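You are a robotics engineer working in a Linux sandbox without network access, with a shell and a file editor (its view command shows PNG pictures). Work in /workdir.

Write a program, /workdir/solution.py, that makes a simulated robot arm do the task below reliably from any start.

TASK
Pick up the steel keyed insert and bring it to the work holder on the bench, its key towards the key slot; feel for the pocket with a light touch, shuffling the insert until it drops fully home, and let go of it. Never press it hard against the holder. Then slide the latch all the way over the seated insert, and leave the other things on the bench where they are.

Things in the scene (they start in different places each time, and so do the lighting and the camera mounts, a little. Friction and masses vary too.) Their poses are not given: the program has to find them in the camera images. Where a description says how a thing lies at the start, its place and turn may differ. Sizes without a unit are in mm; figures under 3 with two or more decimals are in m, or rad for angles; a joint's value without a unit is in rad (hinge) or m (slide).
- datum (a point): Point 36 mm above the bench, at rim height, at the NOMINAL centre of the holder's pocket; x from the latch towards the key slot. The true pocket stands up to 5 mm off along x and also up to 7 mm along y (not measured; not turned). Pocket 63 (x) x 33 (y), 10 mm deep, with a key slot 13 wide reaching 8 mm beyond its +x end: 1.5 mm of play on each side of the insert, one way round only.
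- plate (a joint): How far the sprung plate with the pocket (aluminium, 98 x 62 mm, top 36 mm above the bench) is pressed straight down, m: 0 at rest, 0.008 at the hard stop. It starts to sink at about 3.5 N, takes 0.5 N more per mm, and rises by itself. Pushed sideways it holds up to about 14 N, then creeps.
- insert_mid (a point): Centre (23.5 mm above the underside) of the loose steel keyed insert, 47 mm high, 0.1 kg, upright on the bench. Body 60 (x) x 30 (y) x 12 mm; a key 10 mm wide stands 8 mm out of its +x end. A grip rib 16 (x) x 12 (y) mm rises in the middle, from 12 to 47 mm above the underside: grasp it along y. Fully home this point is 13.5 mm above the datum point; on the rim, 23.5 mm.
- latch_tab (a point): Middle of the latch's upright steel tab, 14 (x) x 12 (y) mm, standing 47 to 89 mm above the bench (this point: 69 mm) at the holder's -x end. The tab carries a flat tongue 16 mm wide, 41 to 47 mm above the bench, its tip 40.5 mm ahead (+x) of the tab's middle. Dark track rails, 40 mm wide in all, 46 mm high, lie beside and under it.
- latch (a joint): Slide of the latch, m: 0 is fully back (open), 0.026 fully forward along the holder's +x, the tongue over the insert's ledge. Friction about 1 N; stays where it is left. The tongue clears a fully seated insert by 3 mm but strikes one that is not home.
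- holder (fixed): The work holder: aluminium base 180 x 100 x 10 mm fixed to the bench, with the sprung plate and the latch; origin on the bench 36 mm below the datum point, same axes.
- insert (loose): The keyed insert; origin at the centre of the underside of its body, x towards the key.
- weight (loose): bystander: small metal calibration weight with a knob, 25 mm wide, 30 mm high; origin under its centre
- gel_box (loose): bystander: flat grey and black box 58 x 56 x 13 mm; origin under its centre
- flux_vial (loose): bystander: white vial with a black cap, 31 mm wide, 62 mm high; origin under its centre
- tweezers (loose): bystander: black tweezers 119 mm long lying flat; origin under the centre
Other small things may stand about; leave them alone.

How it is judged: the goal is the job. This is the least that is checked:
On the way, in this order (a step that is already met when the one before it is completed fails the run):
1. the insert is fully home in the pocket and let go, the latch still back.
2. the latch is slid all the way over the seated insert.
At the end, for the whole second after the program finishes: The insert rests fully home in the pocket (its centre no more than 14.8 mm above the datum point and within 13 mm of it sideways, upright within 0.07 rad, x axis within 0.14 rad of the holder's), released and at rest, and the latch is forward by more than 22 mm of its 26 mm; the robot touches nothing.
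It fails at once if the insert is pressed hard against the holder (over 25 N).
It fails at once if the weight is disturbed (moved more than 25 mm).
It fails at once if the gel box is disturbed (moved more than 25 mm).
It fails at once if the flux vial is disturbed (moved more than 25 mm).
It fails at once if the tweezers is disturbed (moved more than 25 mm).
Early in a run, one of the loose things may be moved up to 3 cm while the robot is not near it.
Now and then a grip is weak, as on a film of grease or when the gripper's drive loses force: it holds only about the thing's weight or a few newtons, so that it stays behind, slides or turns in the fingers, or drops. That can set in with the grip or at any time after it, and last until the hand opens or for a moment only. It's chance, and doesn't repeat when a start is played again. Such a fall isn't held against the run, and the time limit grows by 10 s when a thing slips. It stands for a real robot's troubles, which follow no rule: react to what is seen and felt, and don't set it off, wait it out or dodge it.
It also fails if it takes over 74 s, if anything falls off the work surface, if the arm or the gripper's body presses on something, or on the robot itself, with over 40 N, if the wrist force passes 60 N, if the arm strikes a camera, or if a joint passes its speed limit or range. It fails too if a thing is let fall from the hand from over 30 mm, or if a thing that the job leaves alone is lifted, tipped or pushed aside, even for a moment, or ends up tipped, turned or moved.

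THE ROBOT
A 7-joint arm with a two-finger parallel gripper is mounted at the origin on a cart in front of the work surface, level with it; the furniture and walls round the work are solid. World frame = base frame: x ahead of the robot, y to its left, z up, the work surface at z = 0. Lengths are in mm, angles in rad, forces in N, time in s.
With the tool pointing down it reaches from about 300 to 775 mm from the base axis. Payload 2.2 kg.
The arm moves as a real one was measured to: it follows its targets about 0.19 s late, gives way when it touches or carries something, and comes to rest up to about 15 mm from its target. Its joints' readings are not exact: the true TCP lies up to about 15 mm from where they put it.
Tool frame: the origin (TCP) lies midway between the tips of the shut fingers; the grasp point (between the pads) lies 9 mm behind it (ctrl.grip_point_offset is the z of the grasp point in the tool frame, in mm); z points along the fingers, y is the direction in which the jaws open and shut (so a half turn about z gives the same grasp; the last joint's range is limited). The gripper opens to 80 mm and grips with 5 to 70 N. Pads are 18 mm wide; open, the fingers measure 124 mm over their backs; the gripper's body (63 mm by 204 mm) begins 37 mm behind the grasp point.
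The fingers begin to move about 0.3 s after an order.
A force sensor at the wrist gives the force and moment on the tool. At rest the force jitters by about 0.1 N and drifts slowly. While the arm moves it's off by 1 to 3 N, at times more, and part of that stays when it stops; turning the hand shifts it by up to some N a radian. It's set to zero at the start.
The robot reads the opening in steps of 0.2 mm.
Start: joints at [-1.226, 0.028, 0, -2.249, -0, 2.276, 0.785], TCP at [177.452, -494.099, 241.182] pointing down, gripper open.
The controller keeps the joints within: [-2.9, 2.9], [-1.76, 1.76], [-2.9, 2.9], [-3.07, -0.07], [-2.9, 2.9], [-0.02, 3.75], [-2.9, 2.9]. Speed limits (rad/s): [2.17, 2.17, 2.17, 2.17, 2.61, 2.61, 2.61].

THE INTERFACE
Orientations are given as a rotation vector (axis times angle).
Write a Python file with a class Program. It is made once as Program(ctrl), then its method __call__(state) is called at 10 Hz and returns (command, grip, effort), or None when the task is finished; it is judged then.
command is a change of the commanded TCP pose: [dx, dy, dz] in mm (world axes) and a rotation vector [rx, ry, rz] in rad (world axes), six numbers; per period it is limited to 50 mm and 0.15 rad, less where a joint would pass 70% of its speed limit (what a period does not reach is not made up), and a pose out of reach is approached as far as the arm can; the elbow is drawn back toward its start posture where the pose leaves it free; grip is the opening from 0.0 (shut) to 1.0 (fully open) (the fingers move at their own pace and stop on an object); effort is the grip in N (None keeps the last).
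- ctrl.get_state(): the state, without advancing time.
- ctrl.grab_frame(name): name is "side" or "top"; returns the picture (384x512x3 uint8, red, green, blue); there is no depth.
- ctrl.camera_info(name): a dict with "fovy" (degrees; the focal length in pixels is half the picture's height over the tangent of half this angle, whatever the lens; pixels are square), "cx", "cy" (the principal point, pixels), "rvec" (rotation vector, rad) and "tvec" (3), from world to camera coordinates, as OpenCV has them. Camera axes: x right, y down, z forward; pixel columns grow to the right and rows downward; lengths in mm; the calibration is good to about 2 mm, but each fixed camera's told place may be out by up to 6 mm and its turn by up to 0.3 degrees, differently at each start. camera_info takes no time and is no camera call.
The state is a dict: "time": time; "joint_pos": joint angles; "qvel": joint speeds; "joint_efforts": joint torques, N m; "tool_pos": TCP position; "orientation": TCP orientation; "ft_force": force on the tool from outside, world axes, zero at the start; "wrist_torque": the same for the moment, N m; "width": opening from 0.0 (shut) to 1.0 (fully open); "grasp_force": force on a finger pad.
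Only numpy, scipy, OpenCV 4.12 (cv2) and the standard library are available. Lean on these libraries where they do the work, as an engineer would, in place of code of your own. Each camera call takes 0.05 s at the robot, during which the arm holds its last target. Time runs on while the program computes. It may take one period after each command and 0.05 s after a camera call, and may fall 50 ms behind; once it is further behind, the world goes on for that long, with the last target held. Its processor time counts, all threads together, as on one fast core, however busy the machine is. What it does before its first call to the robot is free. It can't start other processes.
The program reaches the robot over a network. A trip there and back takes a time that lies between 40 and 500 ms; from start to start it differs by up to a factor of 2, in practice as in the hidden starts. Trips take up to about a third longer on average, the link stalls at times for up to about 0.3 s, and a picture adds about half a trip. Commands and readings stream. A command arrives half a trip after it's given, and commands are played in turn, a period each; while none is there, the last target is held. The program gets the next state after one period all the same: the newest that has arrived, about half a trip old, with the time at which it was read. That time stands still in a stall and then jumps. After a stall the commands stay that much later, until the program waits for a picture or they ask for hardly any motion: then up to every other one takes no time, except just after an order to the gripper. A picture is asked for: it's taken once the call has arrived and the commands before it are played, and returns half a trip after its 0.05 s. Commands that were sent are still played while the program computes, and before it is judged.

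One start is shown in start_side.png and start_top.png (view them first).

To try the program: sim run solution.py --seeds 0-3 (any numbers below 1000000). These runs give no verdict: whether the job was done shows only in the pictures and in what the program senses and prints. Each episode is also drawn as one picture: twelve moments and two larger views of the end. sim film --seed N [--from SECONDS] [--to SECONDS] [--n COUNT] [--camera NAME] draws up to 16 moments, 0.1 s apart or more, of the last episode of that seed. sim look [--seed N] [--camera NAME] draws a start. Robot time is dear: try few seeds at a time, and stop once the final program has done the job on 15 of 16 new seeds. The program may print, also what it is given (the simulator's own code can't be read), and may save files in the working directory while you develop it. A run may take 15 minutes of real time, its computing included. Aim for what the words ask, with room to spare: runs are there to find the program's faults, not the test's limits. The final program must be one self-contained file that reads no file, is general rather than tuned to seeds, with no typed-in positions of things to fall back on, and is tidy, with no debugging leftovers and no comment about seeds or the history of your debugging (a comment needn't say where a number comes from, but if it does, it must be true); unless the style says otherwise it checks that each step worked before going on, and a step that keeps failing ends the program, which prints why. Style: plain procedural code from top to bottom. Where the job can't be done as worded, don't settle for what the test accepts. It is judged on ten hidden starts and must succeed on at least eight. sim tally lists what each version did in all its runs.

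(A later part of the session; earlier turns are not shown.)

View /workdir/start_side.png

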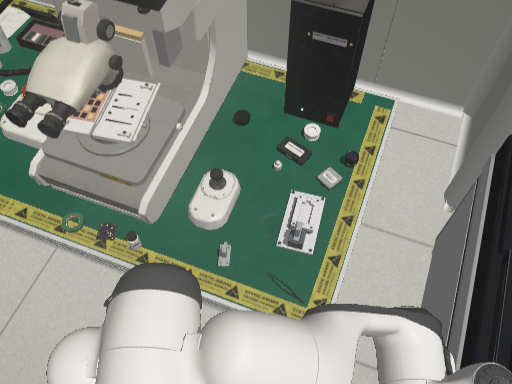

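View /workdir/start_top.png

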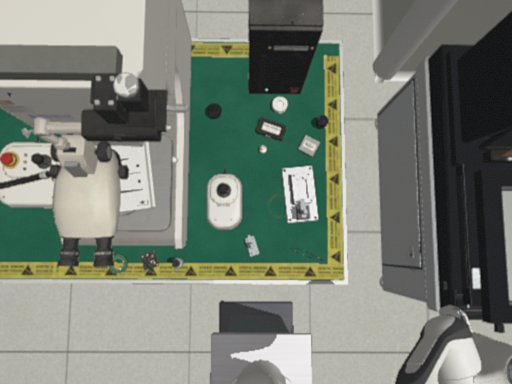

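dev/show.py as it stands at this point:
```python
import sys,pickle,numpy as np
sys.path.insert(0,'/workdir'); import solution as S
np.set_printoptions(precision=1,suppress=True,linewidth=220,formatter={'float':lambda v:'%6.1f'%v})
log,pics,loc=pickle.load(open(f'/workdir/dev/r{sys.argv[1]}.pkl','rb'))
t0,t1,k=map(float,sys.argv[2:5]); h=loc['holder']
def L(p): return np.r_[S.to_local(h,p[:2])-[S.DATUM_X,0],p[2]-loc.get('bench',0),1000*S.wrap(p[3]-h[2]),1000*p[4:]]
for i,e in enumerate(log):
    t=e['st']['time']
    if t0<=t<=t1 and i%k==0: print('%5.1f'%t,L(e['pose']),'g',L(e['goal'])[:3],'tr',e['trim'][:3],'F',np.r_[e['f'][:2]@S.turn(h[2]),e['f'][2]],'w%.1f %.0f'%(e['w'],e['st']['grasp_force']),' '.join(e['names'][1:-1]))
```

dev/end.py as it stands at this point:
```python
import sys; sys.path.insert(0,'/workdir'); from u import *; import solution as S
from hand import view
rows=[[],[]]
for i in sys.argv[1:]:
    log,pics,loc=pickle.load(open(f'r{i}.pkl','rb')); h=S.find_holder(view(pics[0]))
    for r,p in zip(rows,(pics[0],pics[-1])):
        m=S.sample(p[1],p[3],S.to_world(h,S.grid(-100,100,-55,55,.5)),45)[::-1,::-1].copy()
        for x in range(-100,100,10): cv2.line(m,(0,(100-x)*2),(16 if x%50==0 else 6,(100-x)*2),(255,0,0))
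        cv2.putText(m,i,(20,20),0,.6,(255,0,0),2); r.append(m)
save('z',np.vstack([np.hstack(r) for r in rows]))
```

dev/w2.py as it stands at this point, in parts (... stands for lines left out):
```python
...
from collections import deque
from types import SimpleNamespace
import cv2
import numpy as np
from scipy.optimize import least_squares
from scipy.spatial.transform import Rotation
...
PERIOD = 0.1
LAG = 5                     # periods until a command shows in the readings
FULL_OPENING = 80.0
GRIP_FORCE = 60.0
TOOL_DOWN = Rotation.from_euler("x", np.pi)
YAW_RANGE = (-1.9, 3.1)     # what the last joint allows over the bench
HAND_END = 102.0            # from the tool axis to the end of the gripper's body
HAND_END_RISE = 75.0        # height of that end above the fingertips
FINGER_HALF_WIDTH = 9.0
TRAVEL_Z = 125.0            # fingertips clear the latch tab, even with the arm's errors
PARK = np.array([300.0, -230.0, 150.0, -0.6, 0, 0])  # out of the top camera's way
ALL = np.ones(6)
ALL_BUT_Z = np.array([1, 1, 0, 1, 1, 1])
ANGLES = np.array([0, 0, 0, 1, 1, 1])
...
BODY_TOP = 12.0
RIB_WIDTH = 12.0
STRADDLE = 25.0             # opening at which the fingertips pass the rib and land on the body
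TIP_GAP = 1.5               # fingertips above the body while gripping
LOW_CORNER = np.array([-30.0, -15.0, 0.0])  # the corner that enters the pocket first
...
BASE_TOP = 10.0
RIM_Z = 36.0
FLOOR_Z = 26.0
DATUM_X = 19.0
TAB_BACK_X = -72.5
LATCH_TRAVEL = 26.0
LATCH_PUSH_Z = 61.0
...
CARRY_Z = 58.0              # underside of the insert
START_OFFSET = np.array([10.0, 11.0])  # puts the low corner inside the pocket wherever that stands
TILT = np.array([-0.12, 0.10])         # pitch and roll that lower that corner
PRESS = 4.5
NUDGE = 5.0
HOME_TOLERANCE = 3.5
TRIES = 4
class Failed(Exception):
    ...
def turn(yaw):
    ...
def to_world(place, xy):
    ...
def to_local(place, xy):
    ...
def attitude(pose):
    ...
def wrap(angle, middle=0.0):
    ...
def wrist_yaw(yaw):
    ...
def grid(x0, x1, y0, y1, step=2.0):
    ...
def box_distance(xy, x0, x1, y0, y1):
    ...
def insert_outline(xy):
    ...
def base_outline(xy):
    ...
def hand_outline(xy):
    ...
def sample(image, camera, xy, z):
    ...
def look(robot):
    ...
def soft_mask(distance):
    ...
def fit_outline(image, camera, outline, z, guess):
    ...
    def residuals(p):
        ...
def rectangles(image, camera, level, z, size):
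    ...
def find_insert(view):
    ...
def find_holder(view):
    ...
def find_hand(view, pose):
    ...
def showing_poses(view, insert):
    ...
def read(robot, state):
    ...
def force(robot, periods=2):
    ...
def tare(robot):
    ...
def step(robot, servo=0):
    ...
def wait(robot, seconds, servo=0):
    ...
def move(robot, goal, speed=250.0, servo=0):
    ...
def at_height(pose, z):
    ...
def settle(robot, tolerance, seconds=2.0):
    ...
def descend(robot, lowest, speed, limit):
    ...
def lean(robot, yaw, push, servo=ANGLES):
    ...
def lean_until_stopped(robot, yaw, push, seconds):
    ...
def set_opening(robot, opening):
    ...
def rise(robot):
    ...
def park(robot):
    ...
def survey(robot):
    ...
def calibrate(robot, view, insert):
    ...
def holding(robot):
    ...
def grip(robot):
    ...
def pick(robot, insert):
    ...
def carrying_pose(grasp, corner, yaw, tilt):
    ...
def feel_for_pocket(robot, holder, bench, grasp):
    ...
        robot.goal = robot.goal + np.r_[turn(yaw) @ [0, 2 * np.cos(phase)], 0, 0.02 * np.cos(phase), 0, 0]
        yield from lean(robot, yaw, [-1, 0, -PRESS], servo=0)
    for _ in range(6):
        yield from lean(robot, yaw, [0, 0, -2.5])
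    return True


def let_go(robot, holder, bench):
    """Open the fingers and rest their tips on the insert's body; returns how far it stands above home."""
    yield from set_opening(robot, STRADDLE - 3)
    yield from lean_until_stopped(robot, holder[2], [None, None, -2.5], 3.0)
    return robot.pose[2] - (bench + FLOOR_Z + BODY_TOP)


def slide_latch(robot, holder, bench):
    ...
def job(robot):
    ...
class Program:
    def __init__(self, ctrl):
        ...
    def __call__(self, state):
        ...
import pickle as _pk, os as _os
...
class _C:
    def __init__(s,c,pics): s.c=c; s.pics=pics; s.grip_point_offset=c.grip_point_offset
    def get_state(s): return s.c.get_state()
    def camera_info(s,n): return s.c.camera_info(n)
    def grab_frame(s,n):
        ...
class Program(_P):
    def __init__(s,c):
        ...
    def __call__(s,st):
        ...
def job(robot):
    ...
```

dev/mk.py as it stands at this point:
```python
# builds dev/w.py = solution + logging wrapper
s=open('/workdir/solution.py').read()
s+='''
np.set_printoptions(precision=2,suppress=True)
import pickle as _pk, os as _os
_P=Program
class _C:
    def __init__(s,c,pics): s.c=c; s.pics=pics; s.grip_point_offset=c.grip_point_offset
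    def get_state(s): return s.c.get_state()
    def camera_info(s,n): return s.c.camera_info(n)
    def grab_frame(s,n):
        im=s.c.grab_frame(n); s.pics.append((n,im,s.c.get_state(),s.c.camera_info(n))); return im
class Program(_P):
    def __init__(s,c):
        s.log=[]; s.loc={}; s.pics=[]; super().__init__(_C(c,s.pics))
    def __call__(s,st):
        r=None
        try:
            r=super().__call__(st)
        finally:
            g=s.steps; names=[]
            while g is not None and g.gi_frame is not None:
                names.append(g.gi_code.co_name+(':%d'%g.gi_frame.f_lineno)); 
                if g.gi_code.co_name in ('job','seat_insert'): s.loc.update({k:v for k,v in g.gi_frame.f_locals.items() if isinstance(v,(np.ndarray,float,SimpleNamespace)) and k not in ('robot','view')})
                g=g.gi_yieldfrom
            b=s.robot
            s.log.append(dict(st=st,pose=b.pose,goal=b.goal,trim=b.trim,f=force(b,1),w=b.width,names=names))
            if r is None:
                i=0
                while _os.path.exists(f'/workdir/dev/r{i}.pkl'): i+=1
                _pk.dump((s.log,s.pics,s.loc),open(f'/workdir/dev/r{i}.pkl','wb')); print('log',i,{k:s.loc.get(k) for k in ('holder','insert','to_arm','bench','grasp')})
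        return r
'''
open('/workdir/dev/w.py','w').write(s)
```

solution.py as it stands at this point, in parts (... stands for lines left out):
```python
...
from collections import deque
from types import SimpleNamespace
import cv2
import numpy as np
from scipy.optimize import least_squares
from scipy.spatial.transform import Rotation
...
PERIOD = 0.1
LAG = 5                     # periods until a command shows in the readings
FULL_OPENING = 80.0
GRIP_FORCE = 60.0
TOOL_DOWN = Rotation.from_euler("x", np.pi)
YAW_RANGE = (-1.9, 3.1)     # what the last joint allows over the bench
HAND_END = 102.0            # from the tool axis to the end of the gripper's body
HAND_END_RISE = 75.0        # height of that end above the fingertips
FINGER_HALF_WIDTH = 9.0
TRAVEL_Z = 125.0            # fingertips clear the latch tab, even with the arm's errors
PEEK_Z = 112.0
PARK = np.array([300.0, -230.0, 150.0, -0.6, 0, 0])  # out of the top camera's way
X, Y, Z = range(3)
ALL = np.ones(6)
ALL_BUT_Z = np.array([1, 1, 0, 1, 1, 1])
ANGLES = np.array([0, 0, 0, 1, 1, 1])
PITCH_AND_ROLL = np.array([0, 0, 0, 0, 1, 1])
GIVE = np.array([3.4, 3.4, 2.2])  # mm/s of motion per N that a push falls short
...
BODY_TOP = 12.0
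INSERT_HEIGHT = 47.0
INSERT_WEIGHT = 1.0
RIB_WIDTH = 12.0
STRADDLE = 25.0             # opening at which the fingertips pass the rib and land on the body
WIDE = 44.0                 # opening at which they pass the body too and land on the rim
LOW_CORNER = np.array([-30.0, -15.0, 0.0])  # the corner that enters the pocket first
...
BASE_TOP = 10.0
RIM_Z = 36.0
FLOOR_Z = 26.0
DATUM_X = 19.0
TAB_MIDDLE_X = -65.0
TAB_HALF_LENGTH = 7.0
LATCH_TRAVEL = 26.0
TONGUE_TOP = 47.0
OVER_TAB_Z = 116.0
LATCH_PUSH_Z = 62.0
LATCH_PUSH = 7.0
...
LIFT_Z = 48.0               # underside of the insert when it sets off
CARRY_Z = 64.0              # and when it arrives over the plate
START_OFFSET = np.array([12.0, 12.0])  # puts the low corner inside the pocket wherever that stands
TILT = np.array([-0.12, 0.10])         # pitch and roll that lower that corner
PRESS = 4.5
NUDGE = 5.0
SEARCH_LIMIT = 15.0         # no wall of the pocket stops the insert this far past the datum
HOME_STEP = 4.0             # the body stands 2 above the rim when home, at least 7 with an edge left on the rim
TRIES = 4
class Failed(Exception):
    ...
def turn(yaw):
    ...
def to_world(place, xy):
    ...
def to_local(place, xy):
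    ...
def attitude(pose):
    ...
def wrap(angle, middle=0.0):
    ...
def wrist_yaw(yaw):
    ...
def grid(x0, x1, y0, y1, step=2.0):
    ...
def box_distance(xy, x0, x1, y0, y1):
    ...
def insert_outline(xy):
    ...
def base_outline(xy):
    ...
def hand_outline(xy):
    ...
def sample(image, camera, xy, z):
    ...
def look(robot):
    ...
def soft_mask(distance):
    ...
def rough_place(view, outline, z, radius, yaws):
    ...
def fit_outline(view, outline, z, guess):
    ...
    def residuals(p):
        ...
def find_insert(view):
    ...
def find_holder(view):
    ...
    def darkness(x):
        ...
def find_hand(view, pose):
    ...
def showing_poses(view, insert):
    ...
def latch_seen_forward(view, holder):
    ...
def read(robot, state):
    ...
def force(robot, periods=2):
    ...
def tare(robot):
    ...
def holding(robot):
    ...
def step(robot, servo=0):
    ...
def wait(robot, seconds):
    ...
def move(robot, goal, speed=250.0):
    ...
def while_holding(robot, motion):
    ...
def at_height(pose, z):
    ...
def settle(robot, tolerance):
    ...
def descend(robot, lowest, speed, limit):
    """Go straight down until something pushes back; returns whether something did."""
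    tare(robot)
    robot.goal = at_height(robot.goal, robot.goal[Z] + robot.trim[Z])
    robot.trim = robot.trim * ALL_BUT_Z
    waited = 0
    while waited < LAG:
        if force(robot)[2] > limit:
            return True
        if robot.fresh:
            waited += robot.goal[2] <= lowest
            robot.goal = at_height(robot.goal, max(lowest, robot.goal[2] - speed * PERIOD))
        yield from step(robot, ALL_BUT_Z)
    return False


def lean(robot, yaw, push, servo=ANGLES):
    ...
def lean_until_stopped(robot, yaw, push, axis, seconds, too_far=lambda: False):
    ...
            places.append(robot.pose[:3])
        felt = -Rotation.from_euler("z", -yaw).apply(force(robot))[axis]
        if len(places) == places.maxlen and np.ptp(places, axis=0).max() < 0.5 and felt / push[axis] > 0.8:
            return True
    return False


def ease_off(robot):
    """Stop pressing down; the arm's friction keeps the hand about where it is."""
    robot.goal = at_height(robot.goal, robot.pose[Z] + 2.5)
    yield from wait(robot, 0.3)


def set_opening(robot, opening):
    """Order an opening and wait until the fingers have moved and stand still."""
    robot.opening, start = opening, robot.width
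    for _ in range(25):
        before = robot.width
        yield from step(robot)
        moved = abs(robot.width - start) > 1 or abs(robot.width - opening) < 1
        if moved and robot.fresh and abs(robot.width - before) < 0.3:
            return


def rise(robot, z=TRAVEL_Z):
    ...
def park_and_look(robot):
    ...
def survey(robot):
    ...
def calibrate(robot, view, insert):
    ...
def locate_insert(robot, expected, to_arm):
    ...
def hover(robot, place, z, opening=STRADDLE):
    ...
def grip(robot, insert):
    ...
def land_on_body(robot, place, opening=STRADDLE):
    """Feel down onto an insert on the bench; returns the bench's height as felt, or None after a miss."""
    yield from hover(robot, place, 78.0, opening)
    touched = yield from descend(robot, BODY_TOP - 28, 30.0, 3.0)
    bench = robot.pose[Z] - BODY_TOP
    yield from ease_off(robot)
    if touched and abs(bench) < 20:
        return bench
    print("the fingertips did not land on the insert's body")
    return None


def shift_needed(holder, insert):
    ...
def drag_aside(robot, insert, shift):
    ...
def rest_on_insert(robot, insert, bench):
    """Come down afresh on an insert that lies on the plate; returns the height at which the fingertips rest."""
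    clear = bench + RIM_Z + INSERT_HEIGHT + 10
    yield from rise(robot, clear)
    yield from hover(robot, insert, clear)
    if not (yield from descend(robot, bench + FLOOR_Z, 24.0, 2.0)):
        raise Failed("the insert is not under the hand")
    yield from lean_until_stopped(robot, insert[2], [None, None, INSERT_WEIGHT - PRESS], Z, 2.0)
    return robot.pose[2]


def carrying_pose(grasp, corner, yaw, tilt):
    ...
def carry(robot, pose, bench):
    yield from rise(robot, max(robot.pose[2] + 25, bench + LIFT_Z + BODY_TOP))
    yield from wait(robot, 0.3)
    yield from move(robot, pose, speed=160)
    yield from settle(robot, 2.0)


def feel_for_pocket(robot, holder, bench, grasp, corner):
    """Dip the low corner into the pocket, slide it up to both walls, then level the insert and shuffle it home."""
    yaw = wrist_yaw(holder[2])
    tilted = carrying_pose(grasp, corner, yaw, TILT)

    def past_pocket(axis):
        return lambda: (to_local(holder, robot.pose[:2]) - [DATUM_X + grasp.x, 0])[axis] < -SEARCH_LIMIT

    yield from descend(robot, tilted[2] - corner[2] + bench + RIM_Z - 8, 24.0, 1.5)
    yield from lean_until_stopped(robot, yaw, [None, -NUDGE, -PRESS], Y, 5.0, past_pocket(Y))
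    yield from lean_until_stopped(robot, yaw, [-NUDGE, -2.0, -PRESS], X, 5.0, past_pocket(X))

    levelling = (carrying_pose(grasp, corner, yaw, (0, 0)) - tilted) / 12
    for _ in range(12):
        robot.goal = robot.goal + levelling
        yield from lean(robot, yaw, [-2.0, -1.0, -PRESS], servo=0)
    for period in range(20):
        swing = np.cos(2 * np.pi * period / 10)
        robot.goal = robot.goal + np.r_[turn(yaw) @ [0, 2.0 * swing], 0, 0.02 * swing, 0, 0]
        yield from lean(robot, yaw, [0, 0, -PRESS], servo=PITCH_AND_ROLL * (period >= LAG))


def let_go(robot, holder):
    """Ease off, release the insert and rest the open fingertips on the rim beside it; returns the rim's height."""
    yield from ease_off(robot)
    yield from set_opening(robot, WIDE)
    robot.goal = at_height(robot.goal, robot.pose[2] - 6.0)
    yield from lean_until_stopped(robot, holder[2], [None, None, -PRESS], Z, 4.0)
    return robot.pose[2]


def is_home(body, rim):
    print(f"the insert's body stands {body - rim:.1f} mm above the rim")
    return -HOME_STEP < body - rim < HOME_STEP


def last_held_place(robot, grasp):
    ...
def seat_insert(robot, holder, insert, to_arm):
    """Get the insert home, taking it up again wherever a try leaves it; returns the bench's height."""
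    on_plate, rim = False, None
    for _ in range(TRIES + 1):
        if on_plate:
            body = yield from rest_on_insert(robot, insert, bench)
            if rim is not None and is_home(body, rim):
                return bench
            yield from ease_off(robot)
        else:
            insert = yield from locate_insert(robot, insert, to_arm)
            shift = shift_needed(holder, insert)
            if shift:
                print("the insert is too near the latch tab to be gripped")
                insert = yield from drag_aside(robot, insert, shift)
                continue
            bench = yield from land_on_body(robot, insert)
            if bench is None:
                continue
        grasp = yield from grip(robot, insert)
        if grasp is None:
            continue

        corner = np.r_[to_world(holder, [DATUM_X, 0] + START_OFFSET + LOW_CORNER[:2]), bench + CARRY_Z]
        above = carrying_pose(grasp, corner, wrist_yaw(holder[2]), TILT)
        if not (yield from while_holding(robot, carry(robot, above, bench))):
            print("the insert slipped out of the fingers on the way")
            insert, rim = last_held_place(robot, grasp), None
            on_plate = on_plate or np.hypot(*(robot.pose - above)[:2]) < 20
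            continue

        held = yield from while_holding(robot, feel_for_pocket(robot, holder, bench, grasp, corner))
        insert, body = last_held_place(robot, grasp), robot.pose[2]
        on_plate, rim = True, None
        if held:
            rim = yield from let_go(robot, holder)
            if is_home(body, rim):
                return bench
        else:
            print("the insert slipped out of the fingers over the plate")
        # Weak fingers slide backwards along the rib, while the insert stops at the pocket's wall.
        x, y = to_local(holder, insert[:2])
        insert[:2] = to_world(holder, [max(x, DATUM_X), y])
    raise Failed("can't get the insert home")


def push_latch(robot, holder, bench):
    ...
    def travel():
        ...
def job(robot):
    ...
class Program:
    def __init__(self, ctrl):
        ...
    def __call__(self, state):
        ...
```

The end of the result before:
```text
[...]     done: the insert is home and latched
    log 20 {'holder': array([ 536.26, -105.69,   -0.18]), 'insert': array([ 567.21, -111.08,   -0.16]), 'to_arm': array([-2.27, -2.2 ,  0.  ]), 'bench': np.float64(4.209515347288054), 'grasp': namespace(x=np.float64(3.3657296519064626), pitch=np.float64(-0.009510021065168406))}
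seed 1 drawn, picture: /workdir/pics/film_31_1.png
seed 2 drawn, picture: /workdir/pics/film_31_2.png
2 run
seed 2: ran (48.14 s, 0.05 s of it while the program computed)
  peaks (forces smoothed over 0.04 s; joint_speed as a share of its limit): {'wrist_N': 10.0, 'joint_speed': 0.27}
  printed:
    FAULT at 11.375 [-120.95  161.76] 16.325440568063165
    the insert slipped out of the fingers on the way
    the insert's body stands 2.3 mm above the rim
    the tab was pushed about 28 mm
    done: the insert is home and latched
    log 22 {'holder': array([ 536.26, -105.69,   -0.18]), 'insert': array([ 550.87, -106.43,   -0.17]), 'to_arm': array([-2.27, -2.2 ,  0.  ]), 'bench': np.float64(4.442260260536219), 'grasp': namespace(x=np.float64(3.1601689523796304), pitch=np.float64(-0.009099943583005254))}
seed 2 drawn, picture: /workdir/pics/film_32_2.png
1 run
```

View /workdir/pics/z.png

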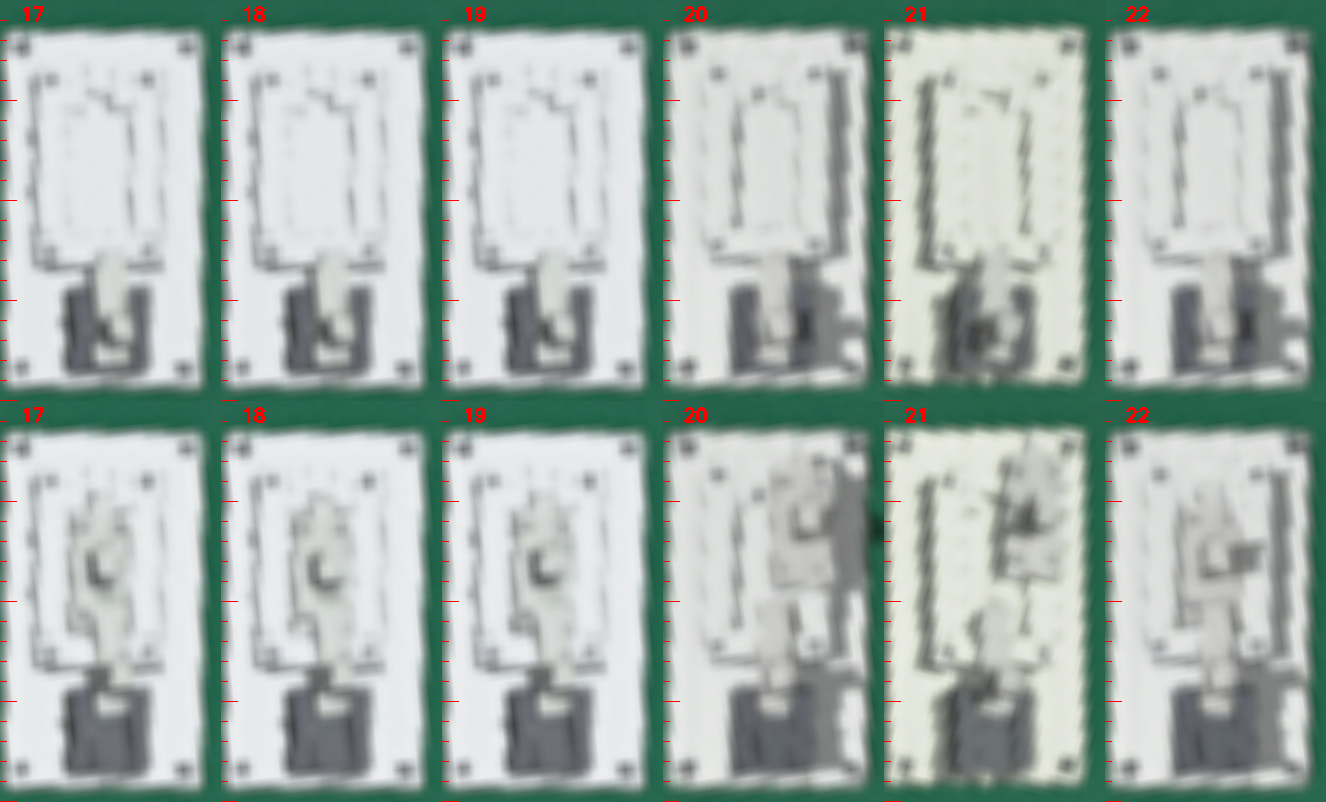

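```bash
cd /workdir/dev; python3 show.py 20 16 26 2 | cut -c1-190; python3 show.py 21 9 14 2 | cut -c1-190
```

```text
 16.1 [  14.8   10.7   51.5   -7.6 -129.3  105.8] g [  13.5    3.8   44.6] tr [   8.4    0.0    0.0] F [  -0.8    0.2    4.3] w11.5 60 seat_insert:582
 16.3 [  15.3    8.1   51.1   -7.2 -130.7  106.2] g [  13.5    0.4   44.4] tr [   8.4    0.0    0.0] F [   0.1   -0.0    3.8] w11.5 60 seat_insert:582
 16.5 [  15.6    4.5   51.0   -7.1 -131.5  105.9] g [  13.5   -3.1   44.2] tr [   8.4    0.0    0.0] F [  -0.1   -0.2    4.0] w11.5 60 seat_insert:582
 16.7 [  15.5    1.1   50.3   -5.5 -131.2  104.3] g [  13.5   -6.6   43.5] tr [   8.4    0.0    0.0] F [  -0.5   -0.3    0.3] w11.5 60 seat_insert:582
 16.8 [  14.7   -0.7   48.2   -3.5 -129.0  103.1] g [  13.5  -10.1   42.7] tr [   8.4    0.0    0.0] F [  -0.9   -0.1    3.5] w11.5 60 seat_insert:582
 17.1 [  15.1   -1.5   48.5   -1.6 -130.1  104.2] g [  13.5  -12.8   42.4] tr [   8.4    0.0    0.0] F [  -1.6    1.7    4.1] w11.5 60 seat_insert:582
 17.3 [  15.2   -1.6   48.5   -0.7 -130.4  105.5] g [  13.5  -14.7   42.2] tr [   8.4    0.0    0.0] F [  -1.8    2.8    4.0] w11.5 60 seat_insert:582
 17.5 [  15.1   -1.7   48.5    0.2 -130.4  106.4] g [  13.5  -15.7   41.9] tr [   8.4    0.0    0.0] F [  -1.3    4.1    3.7] w11.5 60 seat_insert:582
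 17.7 [  15.1   -1.8   48.4    1.8 -130.4  106.2] g [  13.0  -13.3   40.7] tr [   8.4    0.0    0.0] F [  -1.1    4.6    3.9] w11.5 60 seat_insert:582
 17.9 [  15.1   -1.8   48.3    3.9 -130.4  105.4] g [  12.5  -10.4   39.6] tr [   8.4    0.0    0.0] F [  -1.2    5.0    3.9] w11.5 60 seat_insert:582
 18.1 [  15.1   -1.5   47.6   13.5 -129.2   99.5] g [  11.8   -7.5   38.6] tr [   8.4    0.0    0.0] F [  -1.5    4.5    4.7] w11.5 60 seat_insert:582
 18.3 [  15.2   -1.2   46.3   14.9 -123.3   86.6] g [  11.0   -5.1   37.9] tr [   8.4    0.0    0.0] F [  -1.6    3.7    5.3] w11.5 60 seat_insert:582
 18.5 [  15.3   -0.9   46.0   15.7 -108.0   68.9] g [  10.3   -3.7   37.4] tr [   8.4    0.0    0.0] F [  -1.5    2.2    5.0] w11.5 60 seat_insert:582
 18.7 [  15.5   -0.7   46.0   16.2  -90.7   51.3] g [   9.8   -3.1   36.8] tr [   8.4    0.0    0.0] F [  -0.6    1.0    5.2] w11.5 60 seat_insert:582
 18.9 [  15.6   -0.5   45.9   16.6  -72.8   34.4] g [   9.3    1.2   37.1] tr [   8.4    0.0    0.0] F [  -0.6    0.7    5.1] w11.5 60 seat_insert:582
 19.0 [  15.7   -0.4   45.8   16.8  -65.3   27.6] g [   9.1    1.5   37.2] tr [   8.4    0.0    0.0] F [  -0.6    1.0    5.2] w11.5 60 seat_insert:582
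 19.3 [  16.1    0.5   45.6   34.6  -48.6    8.3] g [   8.7   -2.3   37.6] tr [   8.4    0.0    0.0] F [  -0.5   -1.0    5.6] w11.5 60 seat_insert:582
 19.5 [  16.1    0.8   45.6   40.8  -48.4    5.5] g [   8.5   -5.2   38.0] tr [   8.4    0.0    0.0] F [  -0.5   -0.7    5.3] w11.5 60 seat_insert:582
 19.7 [  16.0    0.5   45.9   30.7  -42.6    5.9] g [   8.4   -2.9   38.3] tr [   8.4    0.0    0.0] F [   0.1    0.4    5.2] w11.5 60 seat_insert:582
 19.9 [  15.9   -0.6   46.7    7.9  -26.4    5.6] g [   8.4    1.5   38.6] tr [   8.4    0.0    0.0] F [  -0.3    1.4    5.2] w11.5 60 seat_insert:582
 20.1 [  16.0   -0.6   46.7    6.8  -18.7    5.3] g [   8.4    2.1   38.8] tr [   8.4    0.0    0.0] F [  -0.0    0.2    4.9] w11.5 60 seat_insert:582
 20.3 [  15.9    0.1   46.8   21.5  -14.9   -1.3] g [   8.3   -1.8   39.0] tr [   8.4    0.0    0.0] F [  -0.1   -1.0    4.6] w11.5 60 seat_insert:582
 20.5 [  15.8    1.5   47.0   31.4  -11.9   -4.3] g [   8.3   -4.7   39.1] tr [   8.4    0.0    0.0] F [   0.1   -0.6    5.0] w11.5 60 seat_insert:582
 20.7 [  15.8    1.3   47.1   28.8  -10.3   -4.5] g [   8.4   -2.4   39.3] tr [   8.4    0.0    0.0] F [   0.2    1.0    4.9] w11.5 60 seat_insert:582
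 20.9 [  15.8   -0.7   47.1   12.2   -9.3   -5.8] g [   8.4   -2.4   49.6] tr [   8.4    0.0    0.0] F [  -0.1    1.7    5.0] w11.5 60 seat_insert:586 let_go:535 ease_off:359 wait:280
 21.1 [  15.8   -0.6   47.2   10.4   -8.6   -5.8] g [   8.4   -2.4   49.6] tr [   8.4    0.0    0.0] F [  -0.2    1.6    4.8] w11.5 60 seat_insert:586 let_go:536 set_opening:367
 21.3 [  16.9   -0.6   48.7   10.4   -4.2   -5.7] g [   8.4   -2.4   49.6] tr [   8.4    0.0    0.0] F [  -0.9    0.1    4.2] w11.5 60 seat_insert:586 let_go:536 set_opening:367
 21.5 [  17.3   -0.6   49.1   10.4   -3.5   -5.6] g [   8.4   -2.4   49.6] tr [   8.4    0.0    0.0] F [  -0.7   -0.0    4.0] w11.7 29 seat_insert:586 let_go:536 set_opening:367
 21.7 [  17.4   -0.6   49.2   10.4   -3.4   -5.6] g [   8.4   -2.4   49.6] tr [   8.4    0.0    0.0] F [  -0.2    0.4    4.2] w27.8 2 seat_insert:586 let_go:536 set_opening:367
 21.9 [  17.5   -0.6   49.3   10.4   -3.4   -5.6] g [   8.4   -2.4   49.6] tr [   8.4    0.0    0.0] F [  -0.0    0.4    4.2] w43.2 2 seat_insert:586 let_go:536 set_opening:367
 22.1 [  17.5   -0.6   49.3   10.4   -3.4   -5.6] g [   8.4   -2.4   43.1] tr [   8.4    0.0    0.0] F [   0.1    0.4    3.9] w44.0 2 seat_insert:586 let_go:538 lean_until_stopped:345 lean:3
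 22.3 [  17.5   -0.6   49.3   10.4   -3.4   -5.6] g [   8.4   -2.4   42.9] tr [   8.4    0.0    0.0] F [   0.0    0.6    3.9] w44.0 2 seat_insert:586 let_go:538 lean_until_stopped:345 lean:3
 22.5 [  17.5   -0.6   49.2   10.4   -3.4   -5.6] g [   8.4   -2.4   45.3] tr [   8.4    0.0    0.0] F [   0.3    0.3    3.8] w44.0 2 push_latch:602 rise:375 move:289
 22.7 [  17.5   -0.6   49.2   10.4   -3.3   -5.6] g [   8.4   -2.4   61.7] tr [   8.4    0.0    0.0] F [   0.1    0.4    4.1] w44.0 2 push_latch:602 rise:375 move:289
 22.9 [  17.6   -0.6   49.4   10.4   -3.7   -5.6] g [   8.4   -2.4   85.5] tr [   8.4    0.0    0.0] F [  -0.6   -0.1    3.5] w44.0 2 push_latch:602 rise:375 move:289
 23.1 [  17.7   -0.6   56.3   10.3   -0.5   -5.3] g [   8.4   -2.4  106.8] tr [   8.4    0.0    0.0] F [  -0.2   -0.1   -0.1] w44.0 0 push_latch:602 rise:375 move:289
 23.3 [  19.4   -0.4   77.5   10.1    0.2   -4.6] g [   8.4   -2.4  116.0] tr [   8.4    0.0    0.0] F [  -0.7   -0.3    1.2] w44.0 0 push_latch:602 rise:375 move:289
 23.5 [  20.9   -0.3  101.5    9.9   -2.3   -3.8] g [  -3.9   -2.2  116.0] tr [   8.4    0.0    0.0] F [   0.1    0.1    1.7] w44.0 0 push_latch:604 move:289
 23.7 [  20.9   -0.2  112.1    9.8   -3.5   -3.5] g [ -33.3   -1.6  116.0] tr [   8.4    0.0    0.0] F [   0.6   -0.1    1.9] w44.0 0 push_latch:604 move:289
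 23.9 [   7.7   -0.1  108.7    9.6   14.6   -2.8] g [ -68.3   -0.8  116.0] tr [   8.4    0.0    0.0] F [   0.6    0.0    1.1] w37.1 0 push_latch:604 move:289
 24.1 [ -20.5    0.2  106.5    9.2   35.6   -1.7] g [ -97.7   -0.3  116.0] tr [   8.4    0.0    0.0] F [   0.4   -0.4    0.8] w17.6 0 push_latch:604 move:289
 24.2 [ -47.3    0.6  107.1    8.9   41.0   -0.8] g [-110.0    0.0  116.0] tr [   8.4    0.0    0.0] F [  -0.1   -0.5    1.5] w2.6 0 push_latch:604 move:289
 24.5 [ -85.3    1.2  109.3    8.5   44.3    0.4] g [-110.0    0.0  116.0] tr [   8.4    0.0    0.0] F [  -0.2   -0.6    1.6] w0.5 0 push_latch:605 settle:307 wait:280
 24.7 [ -98.8    1.4  111.6    8.5   42.4    0.9] g [-110.0    0.0  116.0] tr [   8.4    0.0    0.0] F [  -0.4   -0.3    0.9] w0.5 0 push_latch:605 settle:307 wait:280
 24.9 [-100.7    1.5  112.5    8.4   40.6    0.9] g [-110.0    0.0  116.0] tr [   5.1    0.1    1.2] F [   0.1   -0.5    1.1] w0.5 0 push_latch:605 settle:312
 25.1 [-100.7    1.5  112.4    8.4   40.4    0.9] g [-110.0    0.0  116.0] tr [   1.5    0.2    2.6] F [  -0.1   -0.4    1.2] w0.5 0 push_latch:605 settle:312
 25.3 [-102.1    1.5  112.0    8.4   25.8    0.6] g [-110.0    0.0  116.0] tr [   0.5    0.2    3.4] F [  -0.1   -0.2    0.7] w0.5 0 push_latch:605 settle:312
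 25.5 [-105.6    1.4  112.9    7.4   15.5    0.5] g [-110.0    0.0  116.0] tr [  -0.6   -0.1    4.4] F [  -0.6   -0.4    1.3] w0.5 0 push_latch:605 settle:312
 25.7 [-107.7    1.2  114.5    5.9   12.2    0.6] g [-110.0    0.0  116.0] tr [  -1.3   -0.4    4.5] F [  -0.1   -0.3    1.3] w0.5 0 push_latch:605 settle:312
 25.9 [-108.4    0.8  115.7    3.6    8.2    0.6] g [-110.0    0.0  110.5] tr [  -1.5   -0.4    0.0] F [   0.5    0.0   -0.3] w0.5 0 push_latch:606 descend:327
  9.2 [ -75.3  172.8   21.9  111.4    2.0    1.6] g [ -75.2  172.3    7.2] tr [   6.9    3.2   -0.0] F [  -0.0   -0.3    0.6] w25.0 0 seat_insert:567 land_on_body:455 descend:327
  9.3 [ -75.2  172.9   16.3  110.8    1.5    1.6] g [ -75.2  172.3    1.2] tr [   6.9    3.0   -0.0] F [  -0.5   -0.2    0.2] w25.0 0 seat_insert:567 land_on_body:455 descend:327
  9.6 [ -74.0  172.6   12.1  110.2   -2.5    0.3] g [ -75.2  172.3   -4.8] tr [   6.6    2.9   -0.0] F [  -0.3    0.2    2.8] w25.0 1 seat_insert:567 land_on_body:455 descend:327
  9.7 [ -72.8  172.4   11.9  110.0   -7.2   -2.0] g [ -75.2  172.3   14.5] tr [   6.6    2.9    0.0] F [  -1.8    0.1    9.0] w25.0 4 seat_insert:567 land_on_body:457 ease_off:359 wait:280
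  9.9 [ -71.9  172.4   12.2  108.1  -10.2   -2.5] g [ -75.2  172.3   14.5] tr [   6.6    2.9    0.0] F [  -0.6    0.1    0.3] w25.0 0 seat_insert:570 grip:441 set_opening:367
 10.2 [ -71.8  172.4   12.2  107.0  -10.4   -1.1] g [ -75.2  172.3   14.5] tr [   6.6    2.9    0.0] F [  -0.5   -0.2    0.5] w25.0 0 seat_insert:570 grip:441 set_opening:367
 10.3 [ -71.8  172.4   12.2  106.6  -10.6   -0.4] g [ -75.2  172.3   14.5] tr [   6.6    2.9    0.0] F [  -0.3   -0.5    0.6] w24.8 0 seat_insert:570 grip:441 set_opening:367
 10.5 [ -71.6  172.3   12.3  106.6  -10.9   -0.3] g [ -75.2  172.3   14.5] tr [   6.6    2.9    0.0] F [  -0.0   -0.3   -0.1] w11.4 60 seat_insert:570 grip:441 set_opening:367
 10.7 [ -71.6  172.5   12.3  106.8  -10.9   -0.3] g [ -75.2  172.3   23.5] tr [   6.6    2.9    0.0] F [  -0.1   -0.4    0.4] w11.8 10 seat_insert:576
 10.9 [ -71.4  172.6   12.4  106.8  -11.1   -0.2] g [ -75.2  172.3   42.1] tr [   6.6    2.9    0.0] F [  -0.2   -0.1   -0.6] w11.8 7 seat_insert:576
 11.2 [ -69.0  172.3   17.3  106.9  -17.2   -1.2] g [ -75.2  172.3   57.5] tr [   6.6    2.9    0.0] F [  -0.1   -0.3   -1.5] w11.8 7 seat_insert:576
 11.3 [ -64.9  170.9   33.9  106.8  -19.0   -4.0] g [ -75.2  172.3   60.0] tr [   6.6    2.9    0.0] F [   0.3    0.5   -0.9] w11.8 7 seat_insert:576
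 11.5 [ -62.3  170.3   49.9  106.8  -21.8   -6.7] g [ -75.2  172.3   62.6] tr [   6.6    2.9    0.0] F [  -0.1   -0.9    0.4] w5.1 0 seat_insert:561 locate_insert:414 rise:375 move:289
 11.8 [ -63.2  170.9   55.9  107.2  -23.9   -7.4] g [ -75.2  172.3   78.6] tr [   6.6    2.9    0.0] F [  -0.1   -0.1    0.0] w0.5 0 seat_insert:561 locate_insert:414 rise:375 move:289
 11.9 [ -64.1  171.2   57.4  107.2  -20.5   -6.2] g [ -75.2  172.3   97.9] tr [   6.6    2.9    0.0] F [  -0.2   -0.6   -0.4] w0.5 0 seat_insert:561 locate_insert:414 rise:375 move:289
 12.2 [ -62.9  170.5   71.6  107.0  -17.9   -6.8] g [ -75.2  172.3  107.3] tr [   6.6    2.9    0.0] F [  -0.1   -0.1   -0.8] w0.5 0 seat_insert:561 locate_insert:414 rise:375 move:289
 12.3 [ -61.3  170.1   92.3  106.9  -19.8   -9.2] g [ -89.2  173.9  107.3] tr [   6.6    2.9    0.0] F [   0.4   -0.6   -0.0] w0.5 0 seat_insert:561 locate_insert:415 move:289
 12.6 [ -63.7  170.8  102.9  106.9  -22.3  -10.4] g [-120.1  177.4  107.3] tr [   6.6    2.9    0.0] F [   0.8   -0.2    1.3] w0.5 0 seat_insert:561 locate_insert:415 move:289
 12.7 [ -80.3  172.8  100.4  105.3   -5.4   -6.3] g [-151.1  180.8  107.3] tr [   6.6    2.9    0.0] F [  -0.3   -0.8    0.9] w0.5 0 seat_insert:561 locate_insert:415 move:289
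 12.9 [-111.8  176.2   98.6  101.9   14.5   -2.1] g [-165.1  182.4  107.3] tr [   6.6    2.9    0.0] F [   0.5   -0.0    0.8] w0.5 0 seat_insert:561 locate_insert:415 move:289
 13.2 [-141.6  179.5  100.1   99.1   16.8   -2.6] g [-165.1  182.4  107.3] tr [   6.6    2.9    0.0] F [  -0.8    0.5    0.5] w0.5 0 seat_insert:561 locate_insert:416 wait:280
 13.3 [-156.4  181.3  103.1   98.3   12.8   -4.7] g [-165.1  182.4  107.3] tr [   6.6    2.9    0.0] F [  -0.2   -0.2    0.1] w0.5 0 seat_insert:561 locate_insert:416 wait:280
 13.7 [-158.2  181.3  104.6   97.6    9.8   -5.5] g [-152.8  181.1  103.0] tr [   6.6    2.9    0.0] F [   0.1    0.0   -0.0] w0.5 0 seat_insert:567 land_on_body:454 hover:431 move:289
 13.9 [-157.6  181.2  104.8   97.5    7.4   -6.0] g [-124.5  178.3   93.1] tr [   6.6    2.9    0.0] F [  -0.1    0.2   -0.3] w0.5 0 seat_insert:567 land_on_body:454 hover:431 move:289
```

```bash
cd /workdir; python3 - <<'E'
s=open('solution.py').read()
def rep(a,b):
    global s
    assert s.count(a)==1,a
    s=s.replace(a,b)
a=s.index('def ease_off'); b=s.index('def set_opening')
s=s[:a]+'''def ease_off(robot):
    """Stop pressing down, so that the fingers can move without dragging what they rest on."""
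    robot.goal = at_height(robot.goal, robot.pose[Z] + 4.0)
    for period in range(25):
        if force(robot)[Z] < 1.5 and period >= 3:
            return
        if period >= LAG and robot.fresh:
            robot.goal = at_height(robot.goal, robot.goal[Z] + 0.7)
        yield from step(robot)


'''+s[b:]
rep('''def let_go(robot, holder):''','''def let_go(robot, holder, bench):''')
rep('''    yield from lean_until_stopped(robot, holder[2], [None, None, -PRESS], Z, 4.0)
    return robot.pose[2]
''','''    yield from lean_until_stopped(robot, holder[2], [None, None, -PRESS], Z, 5.0)
    return min(robot.pose[Z], bench + RIM_Z + 3)  # anything higher is a finger on the insert
''')
a=s.index('        insert, body = last_held_place'); b=s.index('        # Weak fingers')
s=s[:a]+'''        if not held:
            print("the insert slipped out of the fingers over the plate")
        insert, body, on_plate = last_held_place(robot, grasp), robot.pose[Z], True
        rim = yield from let_go(robot, holder, bench)
        if held and is_home(body, rim):
            return bench
'''+s[b:]
rep('''            insert, rim = last_held_place(robot, grasp), None
''','''            insert, rim = last_held_place(robot, grasp), None
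''')
rep("    return -HOME_STEP < body - rim < HOME_STEP","    return abs(body - rim) < HOME_STEP")
s=s.replace("robot.pose[2]","robot.pose[Z]").replace("robot.goal[2]","robot.goal[Z]").replace("force(robot)[2]","force(robot)[Z]")
open('solution.py','w').write(s)
E
python3 dev/mk.py; python3 - <<'E'
s=open('/workdir/dev/w.py').read()
a="    yield from lean_until_stopped(robot, yaw, [-NUDGE, -2.0, -PRESS], X, 5.0, past_pocket(X))\n"
assert a in s
s=s.replace(a,"    robot.n=getattr(robot,'n',0)+1\n    if robot.n>1:\n    "+a).replace("[-2.0, -1.0, -PRESS]","[-2.0*(robot.n>1), -1.0, -PRESS]")
open('/workdir/dev/f_half.py','w').write(s)
E
sim run dev/f_half.py --seeds 1-2; cd dev; python3 end.py 23 24; python3 show.py 23 20 36 3 | cut -c1-200
```

View /workdir/pics/z.png

```text
seed 1: ran (62.82 s, 0.05 s of it while the program computed)
  peaks (forces smoothed over 0.04 s; joint_speed as a share of its limit): {'wrist_N': 9.38, 'joint_speed': 0.28}
  printed:
    the insert's body stands 9.0 mm above the rim
    the insert's body stands 7.5 mm above the rim
    the insert's body stands 0.5 mm above the rim
    the tab was pushed about 28 mm
    done: the insert is home and latched
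    log 23 {'holder': array([ 555.85, -123.51,    0.2 ]), 'insert': array([ 556.17, -130.05,    0.2 ]), 'to_arm': array([ 5.09, -7.35,  0.  ]), 'bench': np.float64(4.684597856232241), 'grasp': namespace(x=np.float64(7.050339581631727), pitch=np.float64(-0.01607554558579083))}
seed 2: ran (71.1 s, 0.05 s of it while the program computed)
  peaks (forces smoothed over 0.04 s; joint_speed as a share of its limit): {'wrist_N': 10.0, 'joint_speed': 0.28}
  printed:
    the insert's body stands 8.9 mm above the rim
    the insert's body stands 4.2 mm above the rim
    the insert's body stands 8.1 mm above the rim
    the insert's body stands -1.4 mm above the rim
    the tab was pushed about 28 mm
    done: the insert is home and latched
    log 24 {'holder': array([ 536.26, -105.69,   -0.18]), 'insert': array([ 554.97, -108.99,   -0.17]), 'to_arm': array([-2.27, -2.2 ,  0.  ]), 'bench': np.float64(4.346429211020233), 'grasp': namespace(x=np.float64(6.241791213479585), pitch=np.float64(-0.01633380905682147))}
seed 1 drawn, picture: /workdir/pics/film_34_1.png
seed 2 drawn, picture: /workdir/pics/film_34_2.png
2 run
 20.0 [  18.5   -8.9   47.3    3.6  -26.4   13.3] g [  11.1   -7.5   39.0] tr [   8.2    0.8    0.0] F [   0.3    1.9    4.6] w11.5 60 seat_insert:587
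 20.3 [  18.7   -8.7   47.1    9.5  -18.0    6.3] g [  11.2   -4.8   39.2] tr [   8.2    0.8    0.0] F [  -0.3    0.1    4.7] w11.5 60 seat_insert:587
 20.6 [  19.3   -7.2   47.1   30.6  -13.7   -3.4] g [  11.1  -10.6   39.3] tr [   8.2    0.8    0.0] F [  -0.1   -1.0    5.0] w11.5 60 seat_insert:587
 20.9 [  19.0   -8.2   47.2   18.6  -12.6   -4.0] g [  11.4   -8.9   39.7] tr [   8.2    0.8    0.0] F [   0.4    0.6    4.8] w11.5 60 seat_insert:587
 21.2 [  18.9   -8.7   47.5    5.0   -9.6   -3.1] g [  11.4   -8.9   51.4] tr [   8.2    0.8    0.0] F [   0.4    0.8    4.6] w11.5 60 seat_insert:591 let_go:540 ease_off:364
 21.5 [  20.6   -9.6   50.0    4.9   -5.3   -1.3] g [  11.4   -8.9   52.1] tr [   8.2    0.8    0.0] F [  -0.4    0.5    3.8] w11.5 60 seat_insert:591 let_go:540 ease_off:364
 21.8 [  20.6   -9.6   50.1    4.9   -5.0   -1.2] g [  11.4   -8.9   54.2] tr [   8.2    0.8    0.0] F [  -0.1    0.3    3.8] w11.5 60 seat_insert:591 let_go:540 ease_off:364
 22.1 [  20.6   -9.6   50.3    4.8   -4.1   -0.8] g [  11.4   -8.9   56.3] tr [   8.2    0.8    0.0] F [   0.2    0.2    2.3] w11.5 60 seat_insert:591 let_go:540 ease_off:364
 22.4 [  20.6   -9.6   50.4    4.8   -3.5   -0.5] g [  11.4   -8.9   57.7] tr [   8.2    0.8    0.0] F [   0.4   -0.2    1.2] w11.5 60 seat_insert:591 let_go:541 set_opening:372
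 22.7 [  20.5   -9.6   50.5    4.8   -2.1    0.1] g [  11.4   -8.9   57.7] tr [   8.2    0.8    0.0] F [   0.3   -0.1    0.7] w11.5 60 seat_insert:591 let_go:541 set_opening:372
 23.0 [  20.3   -9.5   50.4    4.8   -1.0    0.5] g [  11.4   -8.9   57.7] tr [   8.2    0.8    0.0] F [   0.2    0.2    0.8] w25.4 0 seat_insert:591 let_go:541 set_opening:372
 23.3 [  20.3   -9.5   50.4    4.8   -0.9    0.6] g [  11.4   -8.9   57.7] tr [   8.2    0.8    0.0] F [   0.3    0.4    1.2] w43.8 0 seat_insert:591 let_go:541 set_opening:372
 23.6 [  20.3   -9.5   50.4    4.8   -0.9    0.6] g [  11.4   -8.9   42.1] tr [   8.2    0.8    0.0] F [   0.3    0.1    1.2] w44.0 0 seat_insert:591 let_go:543 lean_until_stopped:345 lean:338
 23.9 [  18.2   -8.6   45.4    4.8    6.6    3.8] g [  11.4   -8.9   39.8] tr [   8.2    0.8    0.0] F [   0.3   -0.1    0.6] w44.0 0 seat_insert:591 let_go:543 lean_until_stopped:345 lean:338
 24.2 [  16.8   -8.0   42.3    4.9   11.2    5.8] g [  11.4   -8.9   37.3] tr [   8.2    0.8    0.0] F [   0.2    0.2    0.9] w44.0 0 seat_insert:591 let_go:543 lean_until_stopped:345 lean:338
 24.5 [  17.9   -8.5   41.0    4.8    5.3    3.2] g [  11.4   -8.9   34.9] tr [   8.2    0.8    0.0] F [   0.6    0.1    0.5] w44.0 0 seat_insert:591 let_go:543 lean_until_stopped:345 lean:338
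 24.8 [  18.6   -8.8   38.7    4.8   -2.6   -0.3] g [  11.4   -8.9   32.6] tr [   8.2    0.8    0.0] F [   0.1    0.2    1.6] w44.0 0 seat_insert:591 let_go:543 lean_until_stopped:345 lean:338
 25.1 [  19.2   -9.1   38.5    4.8   -7.8   -2.6] g [  11.4   -8.9   31.4] tr [   8.2    0.8    0.0] F [  -0.2    0.3    3.4] w44.0 0 seat_insert:591 let_go:543 lean_until_stopped:345 lean:338
 25.4 [  19.3   -9.1   38.3    4.8   -9.9   -3.6] g [  11.4   -8.9   40.8] tr [   8.2    0.8    0.0] F [  -0.1    0.5    3.8] w44.0 0 seat_insert:561 rest_on_insert:491 rise:380 move:289
 25.7 [  19.3   -9.1   38.4    4.8  -10.3   -3.7] g [  11.4   -8.9   73.4] tr [   8.2    0.8    0.0] F [   0.1    0.4    3.5] w44.0 0 seat_insert:561 rest_on_insert:491 rise:380 move:289
 26.0 [  24.2  -11.2   51.2    4.9  -26.7  -10.7] g [  11.4   -8.9   93.0] tr [   8.2    0.8    0.0] F [   0.4    0.0    0.2] w44.0 0 seat_insert:561 rest_on_insert:491 rise:380 move:289
 26.3 [  27.6  -12.5   83.6    5.1  -34.5  -13.7] g [  15.1   -8.8   93.0] tr [   8.2    0.8    0.0] F [   0.8    0.2    1.3] w44.0 0 seat_insert:561 rest_on_insert:492 hover:436 move:289
 26.6 [  25.5  -11.6   89.0    5.0  -27.2  -10.4] g [  15.1   -8.8   93.0] tr [   8.2    0.8    0.0] F [   0.1    0.1    0.6] w40.0 0 seat_insert:561 rest_on_insert:492 hover:437 settle:307 wait:280
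 26.8 [  24.9  -11.4   88.7    5.0  -24.2   -9.1] g [  15.1   -8.8   93.0] tr [   8.2    0.8    0.0] F [   0.0   -0.2    1.1] w26.2 0 seat_insert:561 rest_on_insert:492 hover:437 settle:312
 27.2 [  24.8  -11.3   88.7    5.0  -23.8   -8.9] g [  15.1   -8.8   93.0] tr [   1.0    1.2    3.1] F [   0.3   -0.3    0.9] w25.0 0 seat_insert:561 rest_on_insert:492 hover:437 settle:312
 27.5 [  22.1  -10.2   87.7    4.9  -11.4   -3.5] g [  15.1   -8.8   93.0] tr [  -0.8    1.1    5.0] F [   0.2    0.0    0.8] w25.0 0 seat_insert:561 rest_on_insert:492 hover:437 settle:312
 27.8 [  20.9   -9.6   89.7    4.9   -5.6   -0.9] g [  15.1   -8.8   93.0] tr [  -3.9    0.9    6.5] F [   0.2    0.2    1.2] w25.0 0 seat_insert:561 rest_on_insert:492 hover:437 settle:312
 28.1 [  19.6   -9.1   91.8    4.9   -3.6    0.0] g [  15.1   -8.8   93.0] tr [  -5.5    0.6    6.8] F [   0.6   -0.1    0.9] w25.0 0 seat_insert:561 rest_on_insert:492 hover:437 settle:312
 28.4 [  17.3   -8.1   92.5    4.9   -1.3    1.0] g [  15.1   -8.8   93.0] tr [  -6.3    0.1    7.0] F [   0.2   -0.5    0.8] w25.0 0 seat_insert:561 rest_on_insert:492 hover:437 settle:312
 28.7 [  16.2   -7.6   92.8    4.9   -0.3    1.5] g [  15.1   -8.8   95.2] tr [  -6.5   -0.6    0.0] F [  -0.1    0.2   -0.2] w25.0 0 seat_insert:561 rest_on_insert:493 descend:327
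 29.0 [  15.1   -7.3   92.2    4.6    1.5    2.2] g [  15.1   -8.8   88.0] tr [  -6.4   -1.2    0.0] F [   0.4    0.2    0.4] w25.0 0 seat_insert:561 rest_on_insert:493 descend:327
 29.3 [  11.6   -6.5   89.4    3.7    8.3    5.0] g [  15.1   -8.8   80.8] tr [  -4.3   -1.9    0.0] F [  -0.5   -0.0   -0.1] w25.0 0 seat_insert:561 rest_on_insert:493 descend:327
 29.6 [   9.3   -5.8   86.2    3.3   14.3    7.5] g [  15.1   -8.8   73.6] tr [  -1.5   -2.7    0.0] F [   0.5   -0.1    0.2] w25.0 0 seat_insert:561 rest_on_insert:493 descend:327
 29.9 [   8.8   -5.7   79.3    3.9   15.1    7.7] g [  15.1   -8.8   66.4] tr [   1.6   -3.6    0.0] F [  -0.1    0.2    0.0] w25.0 0 seat_insert:561 rest_on_insert:493 descend:327
 30.2 [   9.8   -6.4   71.8    6.0    8.0    4.2] g [  15.1   -8.8   59.2] tr [   3.9   -4.1    0.0] F [  -0.1    0.7    0.0] w25.0 0 seat_insert:561 rest_on_insert:493 descend:327
 30.5 [  11.1   -7.0   64.8    7.5    4.1    2.1] g [  15.1   -8.8   52.0] tr [   5.8   -4.5    0.0] F [  -0.1    0.4    0.0] w25.0 0 seat_insert:561 rest_on_insert:493 descend:327
 30.8 [  13.0   -8.0   57.8    8.2    2.1    1.1] g [  15.1   -8.8   44.8] tr [   6.5   -4.7    0.0] F [  -0.1   -0.1    0.3] w25.0 0 seat_insert:561 rest_on_insert:493 descend:327
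 31.1 [  14.3   -8.6   50.6    8.5    1.2    0.5] g [  15.1   -8.8   37.6] tr [   6.8   -4.7    0.0] F [  -0.1    0.4   -0.0] w25.0 0 seat_insert:561 rest_on_insert:493 descend:327
 31.4 [  15.9   -9.5   48.6    8.6   -3.1   -1.7] g [  15.1   -8.8   35.2] tr [   6.8   -4.6    0.0] F [  -0.8    0.4    4.0] w25.0 2 seat_insert:561 rest_on_insert:495 lean_until_stopped:345 lean:338
 31.7 [  16.5   -9.7   45.2    8.8   -4.2   -2.2] g [  15.1   -8.8   35.7] tr [   6.8   -4.6    0.0] F [  -1.4    0.8    5.1] w25.0 2 seat_insert:561 rest_on_insert:495 lean_until_stopped:345 lean:338
 32.0 [  17.3  -10.1   45.8    9.0   -5.7   -2.9] g [  15.1   -8.8   36.6] tr [   6.8   -4.6    0.0] F [  -1.0    0.9    4.5] w25.0 2 seat_insert:561 rest_on_insert:495 lean_until_stopped:345 lean:338
 32.3 [  17.6  -10.2   46.0    9.1   -6.4   -3.2] g [  15.1   -8.8   49.9] tr [   6.8   -4.6    0.0] F [  -1.0    0.7    4.7] w25.0 2 seat_insert:564 ease_off:364
 32.6 [  20.4  -11.4   48.3    9.4  -12.0   -5.7] g [  15.1   -8.8   49.9] tr [   6.8   -4.6    0.0] F [  -0.7    0.5    3.5] w25.0 2 seat_insert:564 ease_off:364
 32.9 [  21.9  -12.1   49.6    9.6  -15.1   -7.1] g [  15.1   -8.8   52.0] tr [   6.8   -4.6    0.0] F [  -0.8    0.5    3.2] w25.0 1 seat_insert:564 ease_off:364
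 33.2 [  21.9  -12.1   49.6    9.7  -15.1   -7.1] g [  15.1   -8.8   54.1] tr [   6.8   -4.6    0.0] F [  -1.2    0.6    3.1] w25.0 1 seat_insert:564 ease_off:364
 33.5 [  22.2  -12.2   50.1    9.8  -16.0   -7.4] g [  15.1   -8.8   55.5] tr [   6.8   -4.6    0.0] F [  -0.8    0.6    1.2] w25.0 1 seat_insert:575 grip:446 set_opening:372
 33.8 [  22.2  -12.2   50.1    9.8  -16.0   -7.5] g [  15.1   -8.8   55.5] tr [   6.8   -4.6    0.0] F [  -0.6    0.5    0.9] w25.0 0 seat_insert:575 grip:446 set_opening:372
 34.1 [  22.1  -12.4   50.1    9.7  -15.9   -7.6] g [  15.1   -8.8   55.5] tr [   6.8   -4.6    0.0] F [  -0.7    0.1    0.3] w15.0 0 seat_insert:575 grip:446 set_opening:372
 34.4 [  22.2  -12.5   50.2    9.8  -16.1   -7.7] g [  15.1   -8.8   62.4] tr [   6.8   -4.6    0.0] F [  -0.2    0.2    0.5] w10.9 60 seat_insert:581
 34.7 [  22.2  -12.5   50.4    9.8  -16.3   -7.8] g [  15.1   -8.8   75.2] tr [   6.8   -4.6    0.0] F [  -0.4    0.3   -1.1] w10.9 60 seat_insert:581
 35.0 [  23.2  -12.9   60.0   10.0  -16.1   -7.6] g [  15.1   -8.8   75.2] tr [   6.8   -4.6    0.0] F [  -0.8   -0.4   -0.9] w10.9 60 seat_insert:581
 35.3 [  24.1  -13.3   68.1   10.0  -17.7   -8.2] g [  16.4    3.8   79.5] tr [   6.8   -4.6    0.0] F [  -0.3    0.2   -1.0] w10.9 60 seat_insert:581
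 35.6 [  24.6  -10.3   68.4   14.5  -29.0   11.6] g [  17.2   10.7   81.8] tr [   6.8   -4.6    0.0] F [   0.5   -0.5   -1.1] w10.9 60 seat_insert:581
 35.9 [  25.2    0.3   72.4   13.0 -104.1   79.1] g [  17.2   10.7   81.8] tr [   6.8   -4.6    0.0] F [  -0.5    0.1   -0.1] w10.9 60 seat_insert:581
```

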